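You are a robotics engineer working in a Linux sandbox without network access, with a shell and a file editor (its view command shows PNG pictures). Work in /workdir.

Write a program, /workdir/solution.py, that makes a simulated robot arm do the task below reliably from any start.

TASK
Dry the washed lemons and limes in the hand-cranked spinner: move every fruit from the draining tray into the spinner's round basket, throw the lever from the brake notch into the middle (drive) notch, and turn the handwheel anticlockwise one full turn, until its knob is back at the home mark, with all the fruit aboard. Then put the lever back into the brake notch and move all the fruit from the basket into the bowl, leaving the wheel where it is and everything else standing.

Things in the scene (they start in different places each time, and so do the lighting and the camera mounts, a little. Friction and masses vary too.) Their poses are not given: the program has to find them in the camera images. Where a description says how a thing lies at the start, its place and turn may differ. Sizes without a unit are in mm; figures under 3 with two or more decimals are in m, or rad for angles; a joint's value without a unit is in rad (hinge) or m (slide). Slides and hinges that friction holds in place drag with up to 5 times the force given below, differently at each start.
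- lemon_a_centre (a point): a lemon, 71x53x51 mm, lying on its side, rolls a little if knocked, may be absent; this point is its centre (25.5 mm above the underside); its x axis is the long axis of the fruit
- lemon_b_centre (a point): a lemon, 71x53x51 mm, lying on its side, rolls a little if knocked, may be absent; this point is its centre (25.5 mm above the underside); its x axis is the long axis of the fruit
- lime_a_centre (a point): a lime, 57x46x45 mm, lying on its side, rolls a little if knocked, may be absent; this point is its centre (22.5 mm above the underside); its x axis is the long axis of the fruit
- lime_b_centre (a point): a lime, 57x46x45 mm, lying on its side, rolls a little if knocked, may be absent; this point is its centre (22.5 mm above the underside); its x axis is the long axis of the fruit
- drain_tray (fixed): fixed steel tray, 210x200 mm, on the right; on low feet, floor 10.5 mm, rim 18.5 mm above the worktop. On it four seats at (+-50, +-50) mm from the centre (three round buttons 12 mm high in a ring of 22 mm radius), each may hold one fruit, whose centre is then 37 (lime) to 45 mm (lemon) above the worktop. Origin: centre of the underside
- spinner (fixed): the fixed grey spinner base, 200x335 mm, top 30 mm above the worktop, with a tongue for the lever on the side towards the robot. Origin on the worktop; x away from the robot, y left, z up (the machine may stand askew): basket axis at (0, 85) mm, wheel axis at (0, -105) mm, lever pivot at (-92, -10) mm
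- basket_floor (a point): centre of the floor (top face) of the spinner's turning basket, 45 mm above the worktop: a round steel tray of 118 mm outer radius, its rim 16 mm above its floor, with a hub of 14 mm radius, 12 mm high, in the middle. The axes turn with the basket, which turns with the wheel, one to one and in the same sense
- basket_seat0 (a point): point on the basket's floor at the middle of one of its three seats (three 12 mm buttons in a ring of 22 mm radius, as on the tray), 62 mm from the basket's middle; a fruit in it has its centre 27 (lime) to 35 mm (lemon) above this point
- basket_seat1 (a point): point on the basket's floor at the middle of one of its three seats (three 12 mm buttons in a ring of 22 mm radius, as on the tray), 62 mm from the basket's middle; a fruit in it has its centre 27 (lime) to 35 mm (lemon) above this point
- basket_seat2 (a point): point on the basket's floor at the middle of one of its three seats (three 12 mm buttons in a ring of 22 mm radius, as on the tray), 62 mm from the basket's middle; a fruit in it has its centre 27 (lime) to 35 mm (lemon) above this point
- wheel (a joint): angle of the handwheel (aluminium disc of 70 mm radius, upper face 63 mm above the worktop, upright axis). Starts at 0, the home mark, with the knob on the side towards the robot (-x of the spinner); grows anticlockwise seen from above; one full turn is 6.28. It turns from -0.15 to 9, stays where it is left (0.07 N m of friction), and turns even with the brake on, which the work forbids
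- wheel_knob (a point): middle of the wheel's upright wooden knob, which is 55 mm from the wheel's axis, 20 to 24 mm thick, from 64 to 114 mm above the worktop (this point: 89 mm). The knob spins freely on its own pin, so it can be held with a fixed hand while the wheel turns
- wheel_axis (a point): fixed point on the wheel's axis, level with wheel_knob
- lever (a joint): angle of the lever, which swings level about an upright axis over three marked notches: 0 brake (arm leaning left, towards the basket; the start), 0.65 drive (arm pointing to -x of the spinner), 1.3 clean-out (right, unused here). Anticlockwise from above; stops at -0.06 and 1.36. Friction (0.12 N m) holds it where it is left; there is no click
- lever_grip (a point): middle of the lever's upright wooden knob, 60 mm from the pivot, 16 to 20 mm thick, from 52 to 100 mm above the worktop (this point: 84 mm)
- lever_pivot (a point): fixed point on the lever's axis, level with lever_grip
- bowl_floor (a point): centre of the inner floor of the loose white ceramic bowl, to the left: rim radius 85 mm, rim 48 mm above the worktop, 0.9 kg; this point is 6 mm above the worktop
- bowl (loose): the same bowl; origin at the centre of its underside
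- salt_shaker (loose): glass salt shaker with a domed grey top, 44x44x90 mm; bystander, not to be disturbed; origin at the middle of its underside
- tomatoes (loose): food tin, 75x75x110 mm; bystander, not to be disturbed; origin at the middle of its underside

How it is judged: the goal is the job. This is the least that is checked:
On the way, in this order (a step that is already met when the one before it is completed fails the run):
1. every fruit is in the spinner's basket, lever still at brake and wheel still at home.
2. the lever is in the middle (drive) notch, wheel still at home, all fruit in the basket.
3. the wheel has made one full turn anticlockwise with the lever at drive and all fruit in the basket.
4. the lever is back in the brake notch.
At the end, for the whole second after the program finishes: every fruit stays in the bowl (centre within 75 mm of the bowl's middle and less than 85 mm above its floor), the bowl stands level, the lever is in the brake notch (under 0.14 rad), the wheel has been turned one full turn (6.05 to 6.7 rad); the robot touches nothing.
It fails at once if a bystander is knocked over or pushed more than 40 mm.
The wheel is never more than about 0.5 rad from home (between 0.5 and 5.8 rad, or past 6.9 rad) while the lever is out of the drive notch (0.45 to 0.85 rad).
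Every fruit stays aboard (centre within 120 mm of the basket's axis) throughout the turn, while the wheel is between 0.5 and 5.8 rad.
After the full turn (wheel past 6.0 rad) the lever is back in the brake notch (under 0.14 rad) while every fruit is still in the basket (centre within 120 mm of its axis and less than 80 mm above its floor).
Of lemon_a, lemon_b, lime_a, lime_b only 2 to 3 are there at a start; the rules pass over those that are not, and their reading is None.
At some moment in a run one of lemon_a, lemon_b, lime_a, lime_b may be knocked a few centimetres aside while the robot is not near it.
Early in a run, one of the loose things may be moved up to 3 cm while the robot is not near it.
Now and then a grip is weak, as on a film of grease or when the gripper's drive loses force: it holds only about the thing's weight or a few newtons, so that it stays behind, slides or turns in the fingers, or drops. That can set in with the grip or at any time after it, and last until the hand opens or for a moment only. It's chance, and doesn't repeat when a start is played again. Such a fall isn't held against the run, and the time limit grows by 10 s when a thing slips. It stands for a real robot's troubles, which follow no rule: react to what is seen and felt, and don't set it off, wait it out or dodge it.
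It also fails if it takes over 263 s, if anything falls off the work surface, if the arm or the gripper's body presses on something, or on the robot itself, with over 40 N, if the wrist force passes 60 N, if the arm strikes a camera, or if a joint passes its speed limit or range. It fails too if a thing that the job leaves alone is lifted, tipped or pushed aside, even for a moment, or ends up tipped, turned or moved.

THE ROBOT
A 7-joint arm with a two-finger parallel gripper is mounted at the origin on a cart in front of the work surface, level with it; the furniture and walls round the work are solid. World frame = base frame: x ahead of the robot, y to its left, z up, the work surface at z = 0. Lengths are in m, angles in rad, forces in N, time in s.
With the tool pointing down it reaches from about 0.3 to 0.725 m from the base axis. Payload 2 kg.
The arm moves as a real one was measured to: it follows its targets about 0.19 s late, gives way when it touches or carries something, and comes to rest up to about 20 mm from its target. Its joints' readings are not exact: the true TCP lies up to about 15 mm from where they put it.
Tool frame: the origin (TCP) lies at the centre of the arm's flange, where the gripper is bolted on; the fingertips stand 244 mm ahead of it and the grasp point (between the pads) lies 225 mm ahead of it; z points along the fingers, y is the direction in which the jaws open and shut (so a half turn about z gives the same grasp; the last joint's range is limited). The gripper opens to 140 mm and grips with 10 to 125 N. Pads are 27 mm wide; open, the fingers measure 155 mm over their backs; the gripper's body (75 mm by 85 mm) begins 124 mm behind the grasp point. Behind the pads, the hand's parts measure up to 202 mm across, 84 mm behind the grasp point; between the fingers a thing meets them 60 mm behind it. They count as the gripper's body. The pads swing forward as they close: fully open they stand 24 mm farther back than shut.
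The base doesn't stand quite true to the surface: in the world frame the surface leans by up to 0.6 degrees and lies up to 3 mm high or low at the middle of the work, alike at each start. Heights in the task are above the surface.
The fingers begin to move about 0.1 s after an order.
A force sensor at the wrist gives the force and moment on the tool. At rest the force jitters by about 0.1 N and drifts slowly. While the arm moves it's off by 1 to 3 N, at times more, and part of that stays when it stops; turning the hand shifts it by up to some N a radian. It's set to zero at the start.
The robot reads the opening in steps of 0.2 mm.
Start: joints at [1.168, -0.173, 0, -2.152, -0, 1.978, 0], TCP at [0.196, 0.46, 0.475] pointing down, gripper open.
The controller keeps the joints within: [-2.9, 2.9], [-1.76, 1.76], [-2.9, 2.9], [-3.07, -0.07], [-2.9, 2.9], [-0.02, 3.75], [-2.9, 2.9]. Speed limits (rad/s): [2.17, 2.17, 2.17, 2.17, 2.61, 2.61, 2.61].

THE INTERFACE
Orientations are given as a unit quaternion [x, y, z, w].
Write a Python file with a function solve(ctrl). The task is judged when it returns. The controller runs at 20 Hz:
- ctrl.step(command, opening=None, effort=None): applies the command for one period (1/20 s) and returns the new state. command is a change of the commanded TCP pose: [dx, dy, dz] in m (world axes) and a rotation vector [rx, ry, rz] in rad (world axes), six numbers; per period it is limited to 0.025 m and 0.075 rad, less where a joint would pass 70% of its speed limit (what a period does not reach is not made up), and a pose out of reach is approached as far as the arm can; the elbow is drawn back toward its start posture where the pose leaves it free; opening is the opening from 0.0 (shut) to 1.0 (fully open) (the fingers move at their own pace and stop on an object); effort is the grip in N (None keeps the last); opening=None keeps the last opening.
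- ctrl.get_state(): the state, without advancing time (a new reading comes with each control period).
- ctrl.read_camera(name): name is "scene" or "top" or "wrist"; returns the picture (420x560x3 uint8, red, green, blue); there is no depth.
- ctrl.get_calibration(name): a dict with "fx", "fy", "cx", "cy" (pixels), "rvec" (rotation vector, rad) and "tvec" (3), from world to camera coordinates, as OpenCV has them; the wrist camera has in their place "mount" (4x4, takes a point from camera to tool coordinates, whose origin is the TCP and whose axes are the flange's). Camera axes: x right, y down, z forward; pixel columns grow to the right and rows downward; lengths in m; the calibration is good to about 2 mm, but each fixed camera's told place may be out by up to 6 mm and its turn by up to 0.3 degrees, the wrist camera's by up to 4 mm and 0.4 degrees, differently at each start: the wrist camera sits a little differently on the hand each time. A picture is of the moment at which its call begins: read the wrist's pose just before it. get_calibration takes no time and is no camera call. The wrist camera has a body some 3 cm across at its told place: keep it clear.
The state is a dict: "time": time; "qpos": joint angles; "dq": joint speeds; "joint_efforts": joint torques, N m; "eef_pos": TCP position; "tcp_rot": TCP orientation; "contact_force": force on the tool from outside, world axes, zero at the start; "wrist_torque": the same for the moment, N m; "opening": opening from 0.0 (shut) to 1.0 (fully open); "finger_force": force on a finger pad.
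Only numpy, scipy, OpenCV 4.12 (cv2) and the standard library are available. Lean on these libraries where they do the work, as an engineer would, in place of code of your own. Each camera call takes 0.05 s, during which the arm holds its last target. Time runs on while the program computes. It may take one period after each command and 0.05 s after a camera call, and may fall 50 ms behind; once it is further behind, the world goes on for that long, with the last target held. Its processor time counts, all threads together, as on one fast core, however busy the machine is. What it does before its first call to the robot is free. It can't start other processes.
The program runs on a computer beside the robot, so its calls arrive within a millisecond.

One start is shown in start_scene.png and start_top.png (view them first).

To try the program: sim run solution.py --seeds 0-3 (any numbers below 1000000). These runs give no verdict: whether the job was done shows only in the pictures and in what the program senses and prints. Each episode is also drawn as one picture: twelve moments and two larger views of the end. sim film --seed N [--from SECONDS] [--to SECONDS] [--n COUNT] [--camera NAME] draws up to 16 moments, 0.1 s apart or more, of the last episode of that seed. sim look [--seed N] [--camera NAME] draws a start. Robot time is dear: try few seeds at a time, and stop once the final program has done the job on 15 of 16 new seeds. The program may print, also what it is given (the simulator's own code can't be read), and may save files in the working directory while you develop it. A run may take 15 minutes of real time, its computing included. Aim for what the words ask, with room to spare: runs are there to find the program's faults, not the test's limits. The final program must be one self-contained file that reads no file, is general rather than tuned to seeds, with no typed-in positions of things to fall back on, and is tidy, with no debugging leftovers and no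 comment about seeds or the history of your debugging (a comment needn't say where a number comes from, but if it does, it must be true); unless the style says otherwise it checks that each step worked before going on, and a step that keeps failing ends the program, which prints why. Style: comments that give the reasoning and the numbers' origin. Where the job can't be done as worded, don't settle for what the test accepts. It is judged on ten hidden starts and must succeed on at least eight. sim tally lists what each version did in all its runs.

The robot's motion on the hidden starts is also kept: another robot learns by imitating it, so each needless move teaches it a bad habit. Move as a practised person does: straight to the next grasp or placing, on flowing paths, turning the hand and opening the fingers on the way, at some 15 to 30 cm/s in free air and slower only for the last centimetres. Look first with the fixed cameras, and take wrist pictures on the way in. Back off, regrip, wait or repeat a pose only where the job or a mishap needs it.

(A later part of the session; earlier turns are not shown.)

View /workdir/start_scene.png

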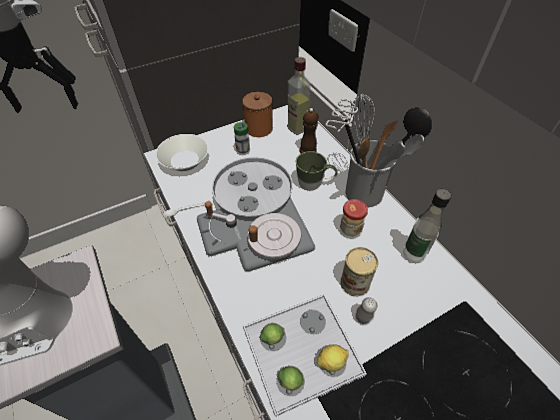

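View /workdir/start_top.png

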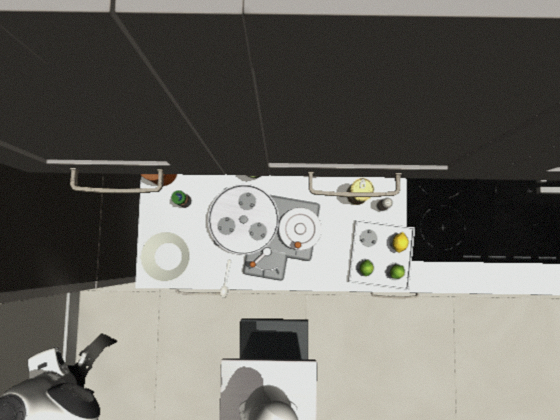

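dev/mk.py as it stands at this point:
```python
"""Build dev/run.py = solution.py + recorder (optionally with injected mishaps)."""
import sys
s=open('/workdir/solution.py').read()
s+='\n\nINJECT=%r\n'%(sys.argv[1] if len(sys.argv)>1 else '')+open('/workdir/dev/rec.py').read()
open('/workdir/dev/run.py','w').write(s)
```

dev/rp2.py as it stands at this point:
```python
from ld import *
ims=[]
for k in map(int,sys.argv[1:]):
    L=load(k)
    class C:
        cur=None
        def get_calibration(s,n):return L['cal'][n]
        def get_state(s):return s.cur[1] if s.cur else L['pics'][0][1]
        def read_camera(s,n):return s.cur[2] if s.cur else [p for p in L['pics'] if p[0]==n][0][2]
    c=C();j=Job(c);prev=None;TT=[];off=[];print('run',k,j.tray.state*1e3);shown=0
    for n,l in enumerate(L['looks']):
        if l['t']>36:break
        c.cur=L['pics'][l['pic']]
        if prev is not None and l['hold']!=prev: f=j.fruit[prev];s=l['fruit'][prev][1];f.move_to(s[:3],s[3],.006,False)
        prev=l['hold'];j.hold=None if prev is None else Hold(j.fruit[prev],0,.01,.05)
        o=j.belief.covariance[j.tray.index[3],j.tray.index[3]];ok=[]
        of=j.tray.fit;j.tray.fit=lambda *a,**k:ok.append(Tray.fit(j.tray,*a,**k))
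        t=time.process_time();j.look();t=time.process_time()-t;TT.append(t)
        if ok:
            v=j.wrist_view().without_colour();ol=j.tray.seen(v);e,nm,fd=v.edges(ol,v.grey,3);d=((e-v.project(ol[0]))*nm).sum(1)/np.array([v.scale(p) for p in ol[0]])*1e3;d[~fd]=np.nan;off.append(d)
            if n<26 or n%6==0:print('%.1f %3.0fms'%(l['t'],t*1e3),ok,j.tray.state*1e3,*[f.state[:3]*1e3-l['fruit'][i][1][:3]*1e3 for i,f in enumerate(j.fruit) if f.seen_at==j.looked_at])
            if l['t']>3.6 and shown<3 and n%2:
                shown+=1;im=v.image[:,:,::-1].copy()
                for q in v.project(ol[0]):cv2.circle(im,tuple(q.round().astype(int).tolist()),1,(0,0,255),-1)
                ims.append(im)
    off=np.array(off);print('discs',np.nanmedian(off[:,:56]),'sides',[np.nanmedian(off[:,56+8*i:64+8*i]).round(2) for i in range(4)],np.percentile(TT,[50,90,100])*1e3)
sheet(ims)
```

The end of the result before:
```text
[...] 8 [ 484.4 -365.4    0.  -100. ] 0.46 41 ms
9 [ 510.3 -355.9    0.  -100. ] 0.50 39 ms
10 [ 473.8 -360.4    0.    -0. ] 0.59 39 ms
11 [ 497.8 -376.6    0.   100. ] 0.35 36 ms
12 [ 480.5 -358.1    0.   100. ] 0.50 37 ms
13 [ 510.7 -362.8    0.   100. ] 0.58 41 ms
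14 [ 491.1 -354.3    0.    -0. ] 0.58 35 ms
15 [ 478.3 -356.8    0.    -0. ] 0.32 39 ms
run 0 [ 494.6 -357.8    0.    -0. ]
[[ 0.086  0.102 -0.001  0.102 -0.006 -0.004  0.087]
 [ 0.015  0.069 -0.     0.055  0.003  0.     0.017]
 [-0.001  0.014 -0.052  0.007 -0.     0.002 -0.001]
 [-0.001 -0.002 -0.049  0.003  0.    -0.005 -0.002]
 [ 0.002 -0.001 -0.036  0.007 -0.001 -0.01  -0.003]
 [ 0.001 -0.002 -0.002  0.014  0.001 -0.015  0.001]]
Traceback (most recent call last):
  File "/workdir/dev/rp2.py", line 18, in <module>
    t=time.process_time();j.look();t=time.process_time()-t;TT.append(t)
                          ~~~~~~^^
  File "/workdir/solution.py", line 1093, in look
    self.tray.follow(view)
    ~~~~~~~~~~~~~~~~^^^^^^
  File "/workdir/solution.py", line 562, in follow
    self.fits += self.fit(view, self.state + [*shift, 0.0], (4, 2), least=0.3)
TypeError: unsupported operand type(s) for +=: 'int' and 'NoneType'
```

```bash
cd /workdir && export OMP_NUM_THREADS=1 OPENBLAS_NUM_THREADS=1 && sed -i 's/ok.append(Tray.fit(j.tray,\*a,\*\*k))/(ok.append(Tray.fit(j.tray,*a,**k)),ok[-1])[1]/' dev/rp2.py && python3 dev/rp2.py 0 1 2 3 | grep -v discs; mkdir -p data/i1 && mv data/ev_* data/run_* data/pic_* data/scen_* data/i1/ && python3 - <<'E'
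s=open('/workdir/dev/inj_mix.py').read()
a=s.index("    S=[[");b=s.index("    ev('scen")
s=s[:a]+'''    S=[[('in','z',.03),('lever',.25),('wheel',4.4),('out','z',.0)],
       [('in','z',.06),('wheel',5.6),('out','z',.07)],
       [('in','d',.30),('lever',.45),('out','d',.10)],
       [('in','d',.10),('wheel',.6),('out','d',.04)]][k%4]
'''+s[b:]
s=s.replace("(.2 if c[0] in('in','out') else .5);st['o']=a.state['opening']+.06","(.2 if c[0] in('in','out') else .7);st['o']=a.state['opening']+(.06 if c[0] in('in','out') else .2)")
open('/workdir/dev/inj_mix.py','w').write(s)
E
python3 dev/mk.py mix && time sim run dev/run.py --seeds 20-23; for k in 0 1 2 3; do echo == $k; cat data/ev_$k.txt; done
```

```text
run 0 [ 494.6 -357.8    0.    -0. ]
3.1  56ms [True] [ 495.  -364.7    1.2   -4.5] [ 0.6  0.6 -0.1] [0.3 1.1 0.6]
3.4  55ms [True] [ 495.6 -365.4    0.5    1. ] [0.6 1.  0.1] [0.5 1.4 0.3]
run 1 [ 492.  -365.1    0.    -0. ]
3.1  48ms [False] [ 492.  -365.1    0.    -0. ] [0. 0. 0.]
3.4  45ms [True] [ 490.6 -366.6    0.6  -29.4] [0.5 0.7 0.1] [ 0.6  0.4 -0.3]
3.6  67ms [True] [ 491.2 -365.2    1.6  -43.9] [ 0.5  0.7 -0. ] [ 0.4  0.6 -0.1]
run 2 [ 478.4 -365.9    0.    50. ]
3.3  36ms [True] [ 484.1 -373.5    2.1   49.7] [ 0.2  0.4 -0.1]
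3.5  30ms [True] [ 484.  -373.2    3.4   50.5] [ 0.1  0.3 -0.1] [ 0.2  0.4 -0.2]
run 3 [ 505.2 -354.5    0.    -0. ]
3.3  39ms [False] [ 505.2 -354.5    0.    -0. ] [0. 0. 0.]
3.5  49ms [False] [ 505.2 -354.5    0.    -0. ] [0. 0. 0.]
3.8  37ms [True] [ 504.6 -365.8    0.5  -22.5] [ 1.3  2.  -0.5] [1.1 1.5 1.7]
4.0  39ms [True] [ 504.5 -363.7    1.   -26.6] [ 1.   1.6 -0.7] [1.2 1.8 1.3]
seed 20: ran (58.73 s, 0.42 s of it while the program computed)
  peaks (forces smoothed over 0.04 s; joint_speed as a share of its limit): {'wrist_N': 10.62, 'joint_speed': 0.49}
  printed:
    6.66 !! a lime slipped from the fingers
    35.06 !! lost the lever's knob
    42.91 !! lost the wheel's knob
    46.16 !! lost the wheel's knob
    49.41 !! lost the wheel's knob
    52.66 !! lost the wheel's knob
    55.91 !! lost the wheel's knob
    57.16 !! stopped: the wheel does not get to 6.28 rad
    log 1
seed 21: ran (55.82 s, 0.37 s of it while the program computed)
  peaks (forces smoothed over 0.04 s; joint_speed as a share of its limit): {'wrist_N': 4.33, 'joint_speed': 0.47}
  printed:
    6.92 !! a lime slipped from the fingers
    39.48 !! lost the wheel's knob
    43.08 !! lost the wheel's knob
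    46.38 !! lost the wheel's knob
    49.67 !! lost the wheel's knob
    52.92 !! lost the wheel's knob
    54.17 !! stopped: the wheel does not get to 6.28 rad
    log 0
seed 22: ran (63.49 s, 0.34 s of it while the program computed)
  peaks (forces smoothed over 0.04 s; joint_speed as a share of its limit): {'wrist_N': 7.4, 'joint_speed': 0.42}
  printed:
    7.69 !! a lemon slipped from the fingers
    48.64 !! a lime slipped from the fingers
    61.89 !! done: the fruit is spun and lies in the bowl
    log 3
seed 23: ran (57.79 s, 0.29 s of it while the program computed)
  peaks (forces smoothed over 0.04 s; joint_speed as a share of its limit): {'wrist_N': 5.92, 'joint_speed': 0.51}
  printed:
    6.64 !! a lime slipped from the fingers
    32.64 !! lost the wheel's knob
    42.59 !! a lime slipped from the fingers
    56.19 !! done: the fruit is spun and lies in the bowl
    log 2
seed 20 drawn, picture: /workdir/pics/film_35_20.png
seed 21 drawn, picture: /workdir/pics/film_35_21.png
seed 22 drawn, picture: /workdir/pics/film_35_22.png
seed 23 drawn, picture: /workdir/pics/film_35_23.png
4 run
== 0
0.00 scenario 3 [('in', 'd', 0.1), ('wheel', 0.6), ('out', 'd', 0.04)]
4.83 travel 1.4 pose [ 451.2 -318.1   27.6    0.6] err [-1.3 -0.3 -0.3 -2.1] F [ 0.5 -0.5 -0.9]
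5.12 pick lime True [  452.6  -317.9    37.9 -3117.2  1000.4] [-0.6 11.1 42.4] F [0.3 0.5 0.6]
6.33 INJECT ('in', 'd', 0.1) [ 0.489 -0.223  0.146 -0.012]
6.92 travel None pose [544.3 -72.1 161.8 -53.1] err [-13.4 -28.9   1.8  12.3] F [ 0.7  0.7 -0.4]
6.92 !! a lime slipped from the fingers
7.83 placed; wheel 0.003
11.43 travel 1.1 pose [  545.7  -217.7    15.6 -1499.2] err [-0.4 -0.8  0.6  6.9] F [-0.4 -0.4 -0.2]
11.72 pick lime True [  546.   -216.8     4.9 -4495.9   991.8] [ -1.  -11.1  46.5] F [-0.3 -0.5  1.4]
14.68 travel 2.1 pose [587.5  34.6  81.7 -99.3] err [-0.6 -1.  -1.7 -6.6] F [-0.  -0.4 -1.1]
14.93 placed; wheel 0.000
17.98 travel 1.9 pose [ 551.2 -316.5   32.4  550.2] err [-0.5  1.9  0.1  4.9] F [ 0.6 -0.5 -0.4]
18.27 pick lemon True [  551.7  -318.4    45.3 -2596.3   980.2] [-1.2 12.4 49.5] F [0.3 0.1 3.1]
21.57 travel 2.4 pose [596.3 142.1  64.7 -84.8] err [-1.4 -1.1 -1.6  7.6] F [ 0.2 -0.7 -1. ]
21.82 placed; wheel 0.001
25.62 travel 0.9 pose [ 548.  -425.5   30.6 -995. ] err [-0.8  0.4 -0.2  7.7] F [-0.4 -0.8 -0.2]
25.93 pick lime True [ 548.8 -425.9   40.7 2314.   991.8] [ 0.5 10.3 42.6] F [-2.4  1.   3.7]
29.48 travel 1.0 pose [683.4  80.   61.5 -99. ] err [-0.6 -0.2 -0.8 -5.1] F [ 0.5 -0.6 -0.6]
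29.73 placed; wheel 0.000
32.73 travel 3.2 pose [ 474.8   39.6   71.5 -727.6] err [-2.9 -0.8 -1.1  6.2] F [-0.1 -0.8  0.5]
34.62 swing lever True 0.631 gap 16.9 F [ 0.4 -0.2 -1.6] trim [-1.5 -2.   5.1]
34.92 set lever 0.631
36.92 travel 1.6 pose [549.7 -99.5  86.7 -99. ] err [-0.3 -1.4 -0.7 -5.1] F [ 0.7 -0.8 -0.6]
38.17 INJECT ('wheel', 0.6) [ 0.558 -0.132  0.087 -0.097]
39.23 swing wheel False 1.980 gap 0.0 F [ 1.  -0.4  0.1] trim [-0.7 -1.8  4.2]
39.48 !! lost the wheel's knob
40.73 travel 2.7 pose [ 648.5 -139.1  147.6  -86.1] err [ 0.6 -0.1  2.6  7.8] F [ 0.1 -0.5  0.1]
42.38 travel 3.2 pose [ 620.6 -155.    85.1  -99.2] err [-1.6  0.2 -2.7 -5.3] F [ 0.2 -0.4  0.4]
43.08 !! lost the wheel's knob
44.33 travel 2.5 pose [ 622.5 -155.1  147.5  -97. ] err [ 0.2  0.2  2.5 -3. ] F [ 0.2 -0.7 -0.1]
45.67 travel 2.2 pose [ 622.4 -154.9   85.9  -95.7] err [-0.9 -0.  -2.  -1.7] F [ 0.3 -0.9 -0.7]
46.38 !! lost the wheel's knob
47.62 travel 2.3 pose [ 623.5 -154.8  147.3  -94.9] err [ 0.1  0.1  2.3 -1. ] F [ 0.2 -0.4 -0. ]
48.98 travel 2.4 pose [ 622.6 -154.8   85.7  -94.7] err [-1.  -0.  -2.2 -0.8] F [ 0.5 -0.4 -0.4]
49.67 !! lost the wheel's knob
50.88 travel 2.2 pose [ 623.7 -154.6  147.2  -94.3] err [ 0.2  0.2  2.2 -0.3] F [ 0.5 -0.6  0.2]
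52.23 travel 2.5 pose [ 622.3 -154.9   85.6  -94.6] err [-1.  -0.  -2.3 -0.7] F [ 0.5 -0.7 -0.7]
52.92 !! lost the wheel's knob
54.12 travel 2.2 pose [ 623.4 -154.6  147.2  -93.7] err [0.2 0.3 2.2 0.2] F [ 0.3 -0.5 -0.3]
54.17 !! stopped: the wheel does not get to 6.28 rad
== 1
0.00 scenario 0 [('in', 'z', 0.03), ('lever', 0.25), ('wheel', 4.4), ('out', 'z', 0.0)]
5.06 travel 1.5 pose [ 513.7 -330.2   28.9 -592. ] err [-1.4  0.  -0.6  7.8] F [ 2.2 -2.2  0.1]
5.36 pick lime True [ 515.1 -330.2   39.6 3078.7 1000.4] [ 0.1 12.1 43.1] F [ 1.9 -1.4  0.6]
6.06 INJECT ('in', 'z', 0.03) [ 0.518 -0.327  0.063 -0.584]
6.66 travel None pose [ 541.8 -204.5  158.1 -407.4] err [  1.4 -26.2  -5.1 -11.7] F [2.8 0.6 0.8]
6.66 !! a lime slipped from the fingers
7.16 placed; wheel -0.001
7.31 searched [ 548.1 -307.3   55.  1799.  1000.3]
9.66 travel 0.8 pose [ 547.3 -305.2   22.9 -812.2] err [-0.4 -0.7 -0.1  6.8] F [ 2.2 -2.3 -0.4]
9.96 pick lime True [ 547.6 -304.5   33.  1740.5  998.2] [-2.   9.7 42.6] F [ 2.3 -3.2  0.2]
12.86 travel 1.8 pose [577.1  36.2  62.9   0.3] err [-1.7 -0.5  0.1 -0.1] F [ 2.  -0.5 -0.9]
13.11 placed; wheel -0.003
17.16 travel 1.4 pose [ 522.1 -426.7   34.5  926.5] err [ 0.1  1.4 -0.1  5.7] F [ 0.6  0.3 -0. ]
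17.46 pick lemon True [ 522.1 -428.1   47.6  920.8  971.1] [-1.4 13.2 49.5] F [0.5 0.5 0.3]
21.16 travel 2.4 pose [578.2 142.3  66.9   7.4] err [ 0.6  0.2 -0.9  6.7] F [ 2.7 -0.2  0.3]
21.41 placed; wheel 0.001
25.31 travel 2.2 pose [ 420.5 -432.    30.6  598.7] err [-1.   1.9  0.3 -4.4] F [ 1.3  0.1 -0.5]
25.61 pick lime True [  421.5  -433.9    40.3 -2636.9   998.2] [-1.9  9.6 42.9] F [0.6 1.  2.7]
29.36 travel 0.3 pose [673.4  89.2  64.3   8.3] err [ 0.2 -0.1 -0.2  9.9] F [ 1.7 -0.2 -0.7]
29.61 placed; wheel -0.003
32.61 travel 3.3 pose [ 466.7   31.9   72.6 -652.1] err [-3.1  0.4 -1.2  9.9] F [ 2.4 -1.6 -0.1]
33.76 INJECT ('lever', 0.25) [ 0.459  0.017  0.073 -0.359]
34.81 swing lever False 0.619 gap 16.6 F [2.2 1.6 0.2] trim [-0.3 -3.5  3.5]
35.06 !! lost the lever's knob
36.31 travel 2.5 pose [457.7  -5.2 147.4  -2.8] err [ 0.6  0.   2.4 -0.8] F [ 2.3 -0.8  0.1]
36.36 set lever 0.609
38.01 travel 1.5 pose [ 554.  -101.6   88.8   -6.9] err [ 0.2 -1.4 -0.4 -4.9] F [ 2.5 -0.7 -0.2]
41.61 INJECT ('wheel', 4.4) [ 0.623 -0.047  0.087  0.002]
42.66 swing wheel False 5.901 gap 0.0 F [ 1.8 -0.6  0.2] trim [-1.   0.4  3.9]
42.91 !! lost the wheel's knob
44.11 travel 2.8 pose [554.1 -99.9 147.5  -3.7] err [ 0.7 -0.8  2.5 -1.7] F [ 2.2 -0.5  0.3]
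45.46 travel 2.8 pose [556.7 -79.9  86.7   5.1] err [-1.3 -0.2 -2.5  7.2] F [ 2.3 -0.6 -0.2]
46.16 !! lost the wheel's knob
47.36 travel 2.0 pose [558.1 -80.1 147.    4.5] err [ 0.2 -0.5  2.   6.6] F [ 2.2 -1.  -0.1]
48.71 travel 2.7 pose [556.7 -80.   86.9   4.6] err [-1.3 -0.6 -2.3  6.7] F [ 2.1 -0.7 -0.7]
49.41 !! lost the wheel's knob
50.61 travel 2.2 pose [558.3 -79.6 147.1   5.2] err [ 0.3 -0.2  2.1  7.3] F [ 2.  -0.8  0.1]
51.96 travel 2.8 pose [556.6 -79.4  87.    5.7] err [-0.9  1.4 -2.2  7.8] F [ 2.4 -0.5 -0.7]
52.66 !! lost the wheel's knob
53.86 travel 2.6 pose [558.  -79.6 147.2   5.3] err [0.5 1.2 2.2 7.4] F [ 2.1 -0.4 -0.4]
55.21 travel 2.6 pose [556.3 -80.2  87.1   4.1] err [-1.   1.1 -2.2  6.2] F [ 2.1 -0.7 -0.1]
55.91 !! lost the wheel's knob
57.11 travel 2.3 pose [557.7 -80.7 147.2   3.2] err [0.5 0.6 2.2 5.3] F [ 2.  -0.4 -0. ]
57.16 !! stopped: the wheel does not get to 6.28 rad
== 2
0.00 scenario 1 [('in', 'z', 0.06), ('wheel', 5.6), ('out', 'z', 0.07)]
4.84 travel 1.6 pose [ 449.4 -330.8   28.9 1338.2] err [-1.6  0.  -0.3 -1.5] F [-0.6  0.5 -0.8]
5.14 pick lime True [ 451.  -330.8   39.2 1240.6 1000.9] [-0.9 11.3 43.1] F [-0.2  0.8  0. ]
5.99 INJECT ('in', 'z', 0.06) [ 0.462 -0.315  0.091  1.278]
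6.64 travel None pose [ 507.3 -197.1  153.6  856.3] err [-19.1 -43.2  -7.6 116.6] F [-1.6 -1.7  0.7]
6.64 !! a lime slipped from the fingers
7.34 placed; wheel 0.001
10.19 travel 1.2 pose [ 399.7 -173.5   15.7  615.2] err [-1.   0.   0.7 -4.1] F [ 0.2 -0.8  0.1]
10.49 pick lime True [ 400.7 -173.5   22.1  579.2  996.4] [-0.2  6.5 45.8] F [ 0.3 -0.6  0.8]
13.24 travel 1.4 pose [ 611.7   48.9   64.2 -151. ] err [ 0.1 -0.5 -1.3  7.6] F [-1.2 -2.9  0.2]
13.49 placed; wheel -0.002
16.59 travel 1.1 pose [  551.9  -323.8    34.6 -1306.1] err [-1.   0.3 -0.2 -7.9] F [-3.2 -2.1 -0.7]
16.89 pick lemon True [ 552.9 -324.1   47.8 1843.5  955.8] [ 0.9 13.1 49.7] F [-4.9 -0.1  3.5]
20.24 travel 2.3 pose [ 625.6  155.7   67.5 -160.3] err [ 0.3  0.2 -0.9 -5.1] F [-2.7 -2.   1.6]
20.49 placed; wheel 0.000
22.89 travel 2.8 pose [ 499.2   60.8   71.3 -780.6] err [-2.6 -0.1 -1.1  6.8] F [-2.3 -2.3 -0.4]
24.84 swing lever True 0.632 gap 16.9 F [-0.9  1.5 -1.4] trim [-2.3 -6.7  5.2]
25.14 set lever 0.632
27.09 travel 0.6 pose [ 565.9  -80.7   87.4 -162.7] err [-0.  -0.5 -0.1 -5.1] F [-1.1 -1.7 -0.2]
31.34 INJECT ('wheel', 5.6) [ 0.583 -0.05   0.087 -0.157]
32.39 swing wheel False 6.238 gap 20.3 F [-2.1 -1.3  1.3] trim [-0.9  0.1  3.8]
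32.64 !! lost the wheel's knob
33.89 travel 2.8 pose [ 566.6  -80.6  147.7 -159.8] err [ 0.8  0.5  2.7 -2.2] F [-1.  -2.3 -0.1]
33.94 set wheel 6.276
35.59 travel 2.3 pose [ 483.2   29.9   71.8 -192.8] err [-2.   0.4 -0.9 -6.6] F [-1.2 -1.7 -0.5]
38.19 swing lever True 0.020 gap 16.9 F [-6.7 -6.1  1.3] trim [10.7 10.8  4. ]
38.49 set lever 0.030
40.79 travel 2.5 pose [ 611.1   45.1   59.6 -123.6] err [-0.6 -0.3 -2.4 -9.1] F [-1.1 -1.9 -0.4]
41.04 pick lime True [ 611.8   45.4   72.  6125.9 1001. ] [-0.7 11.6 45.8] F [-1.7 -1.9 -0.2]
41.94 INJECT ('out', 'z', 0.07) [ 0.616  0.069  0.135 -0.113]
42.59 travel None pose [ 628.   237.6  159.4 -132.7] err [ -8.8 -36.7  -0.6  13.6] F [-0.2 -2.1 -0.8]
42.59 !! a lime slipped from the fingers
43.49 placed; wheel 6.294
45.14 travel 2.0 pose [ 621.2  159.4   62.9 -152.9] err [-1.9 -0.3 -0.7  7.2] F [-0.9 -2.4 -0.7]
45.44 pick lemon True [ 623.1  159.7   76.6 6123.1  973.4] [ 1.  13.3 49.5] F [-1.6 -2.1  1.8]
47.94 travel 2.6 pose [ 643.2  331.    22.5 -154. ] err [ 0.3  0.1 -0.8  4.2] F [-1.7 -2.4  1.9]
48.19 placed; wheel 6.287
51.29 travel 2.4 pose [574.9  74.4  54.5 443.8] err [-2.4 -0.2 -0.   5.7] F [-0.2 -1.4 -0.1]
51.59 pick lime True [ 577.4   74.6   64.5 4273.8  991.7] [ 1.4  9.7 45.6] F [-0.6 -1.8  1. ]
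54.54 travel 1.8 pose [ 589.4  349.8   27.3 -648.4] err [ 0.5 -1.4  1.   9.7] F [-1.9 -2.  -1.4]
54.79 placed; wheel 6.292
56.14 travel 2.0 pose [ 590.4  349.9  145.2 -648.7] err [ 1.5 -1.3  0.2  9.4] F [-2.  -1.9  0. ]
56.19 !! done: the fruit is spun and lies in the bowl
== 3
0.00 scenario 2 [('in', 'd', 0.3), ('lever', 0.45), ('out', 'd', 0.1)]
4.79 travel 1.2 pose [ 461.2 -307.5   32.5 -361.1] err [-1.  -0.6  0.   2.7] F [-0.2  1.  -0.5]
5.09 pick lemon True [ 462.1 -306.9   45.5 2777.8  983.8] [-0.8 13.8 50.2] F [-0.   1.4  0.5]
7.14 INJECT ('in', 'd', 0.3) [ 0.558 -0.017  0.155  0.043]
7.69 travel None pose [563.1  -4.8  76.4  59.9] err [-0.5 -0.  -7.5 -0.1] F [-0.2  0.6  0.2]
7.69 !! a lemon slipped from the fingers
8.19 placed; wheel 0.008
11.44 travel 1.3 pose [ 551.4 -421.8   30.2 -907.4] err [-0.9 -0.9  0.1  9.7] F [ 0.3  1.  -0.7]
11.74 pick lime True [ 552.2 -420.9   40.1 2621.8  996.7] [-0.7 10.3 42.4] F [-1.7  2.5  3.4]
14.89 travel 2.2 pose [561.7  -3.5  62.4  63.1] err [-2.1  0.4  0.7  4.1] F [-0.5  0.7 -0.8]
15.14 placed; wheel 0.004
18.39 travel 1.8 pose [ 452.2 -406.7   29.5  317.7] err [-1.2  1.3  0.4 -4.5] F [ 0.3  0.4 -0.4]
18.69 pick lime True [  453.4  -408.1    39.1 -2898.    996.5] [-1.1  9.5 42.9] F [-1.2  1.5  1.6]
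22.19 travel 0.6 pose [652.6  56.3  61.9  69.1] err [-0.4 -0.4 -0.   8.5] F [-0.6  1.1 -0.7]
22.44 placed; wheel 0.006
25.39 travel 3.3 pose [ 451.9  -15.1   71.  -593.8] err [-2.9 -1.3 -1.   5.7] F [-0.2  1.   0.4]
26.74 INJECT ('lever', 0.45) [ 0.443 -0.04   0.072 -0.126]
27.09 swing lever True 0.636 gap 16.9 F [-0.2  0.6 -0. ] trim [-0.9 -1.1  4.8]
29.29 travel 1.7 pose [442.7 -44.7  71.7 -46.3] err [-1.6 -0.2 -0.5  7.6] F [-0.2  0.3 -0.2]
31.39 swing lever True 0.631 gap 16.9 F [ 1.   4.7 -1. ] trim [  0.3 -10.3   4.3]
31.69 set lever 0.621
33.79 travel 1.2 pose [ 546.5 -141.5   86.2   55.4] err [-0.4 -1.  -0.6 -5. ] F [0.1 0.6 0.2]
39.14 swing wheel True 6.264 gap 20.5 F [ 0.9  2.1 -2.4] trim [ 0.5 -7.1  4.6]
39.44 set wheel 6.270
41.64 travel 2.6 pose [441.8 -50.7  71.4  33.3] err [-2.5 -0.5 -0.8 -7.7] F [ 0.3  0.6 -0.2]
43.59 swing lever True 0.019 gap 16.9 F [-2.4 -1.3  1.2] trim [4.1 7.  4.5]
43.89 set lever 0.019
46.54 travel 1.5 pose [561.5  -1.9  59.8 402. ] err [-0.9  0.3 -1.2 -7.6] F [-0.5  0.4 -0.3]
46.84 pick lime True [ 562.3   -2.2   71.  6676.2  987.7] [-0.1 11.2 42.9] F [-1.   0.4  1.9]
48.04 INJECT ('out', 'd', 0.1) [0.557 0.1   0.16  0.306]
48.64 travel None pose [550.5 254.9 159.8 122. ] err [ -1.8 -24.    1.2  24.7] F [-0.4  1.9  0.5]
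48.64 !! a lime slipped from the fingers
49.14 placed; wheel 6.273
51.64 travel 1.2 pose [ 529.7   72.4   58.1 -307.1] err [-1.1 -0.6  0.2 -5.6] F [-0.1  1.   0.3]
51.94 pick lemon True [ 530.7   73.    71.  9123.3  979.9] [-0.1 12.5 51.8] F [-0.2  0.8  1.7]
54.54 travel 1.6 pose [ 547.9  272.    19.5 -434.1] err [-0.8 -1.3 -0.3  5. ] F [ 0.1  0.7 -1.4]
54.79 placed; wheel 6.268
57.24 travel 1.4 pose [ 650.8   55.8   59.7 -109.3] err [-0.5  0.2 -1.3 -6.7] F [ 0.5  0.3 -0.6]
57.54 pick lime True [ 651.3   55.6   71.  6238.2  994.3] [-0.3 11.1 42.6] F [-1.   0.3  1.4]
60.34 travel 1.9 pose [495.3 267.3  37.6 563. ] err [-1.5 -1.2  0.1  2.3] F [-0.1  0.4 -0.3]
60.59 placed; wheel 6.271
61.84 travel 0.7 pose [496.8 267.9 145.3 556.1] err [ 0.1 -0.6  0.3 -4.6] F [-0.2  0.   0.5]
61.89 !! done: the fruit is spun and lies in the bowl
/workdir/dev/rp2.py:26: RuntimeWarning: All-NaN slice encountered
  off=np.array(off);print('discs',np.nanmedian(off[:,:56]),'sides',[np.nanmedian(off[:,56+8*i:64+8*i]).round(2) for i in range(4)],np.percentile(TT,[50,90,100])*1e3)

real	6m2.570s
user	0m0.046s
sys	0m0.015s
```

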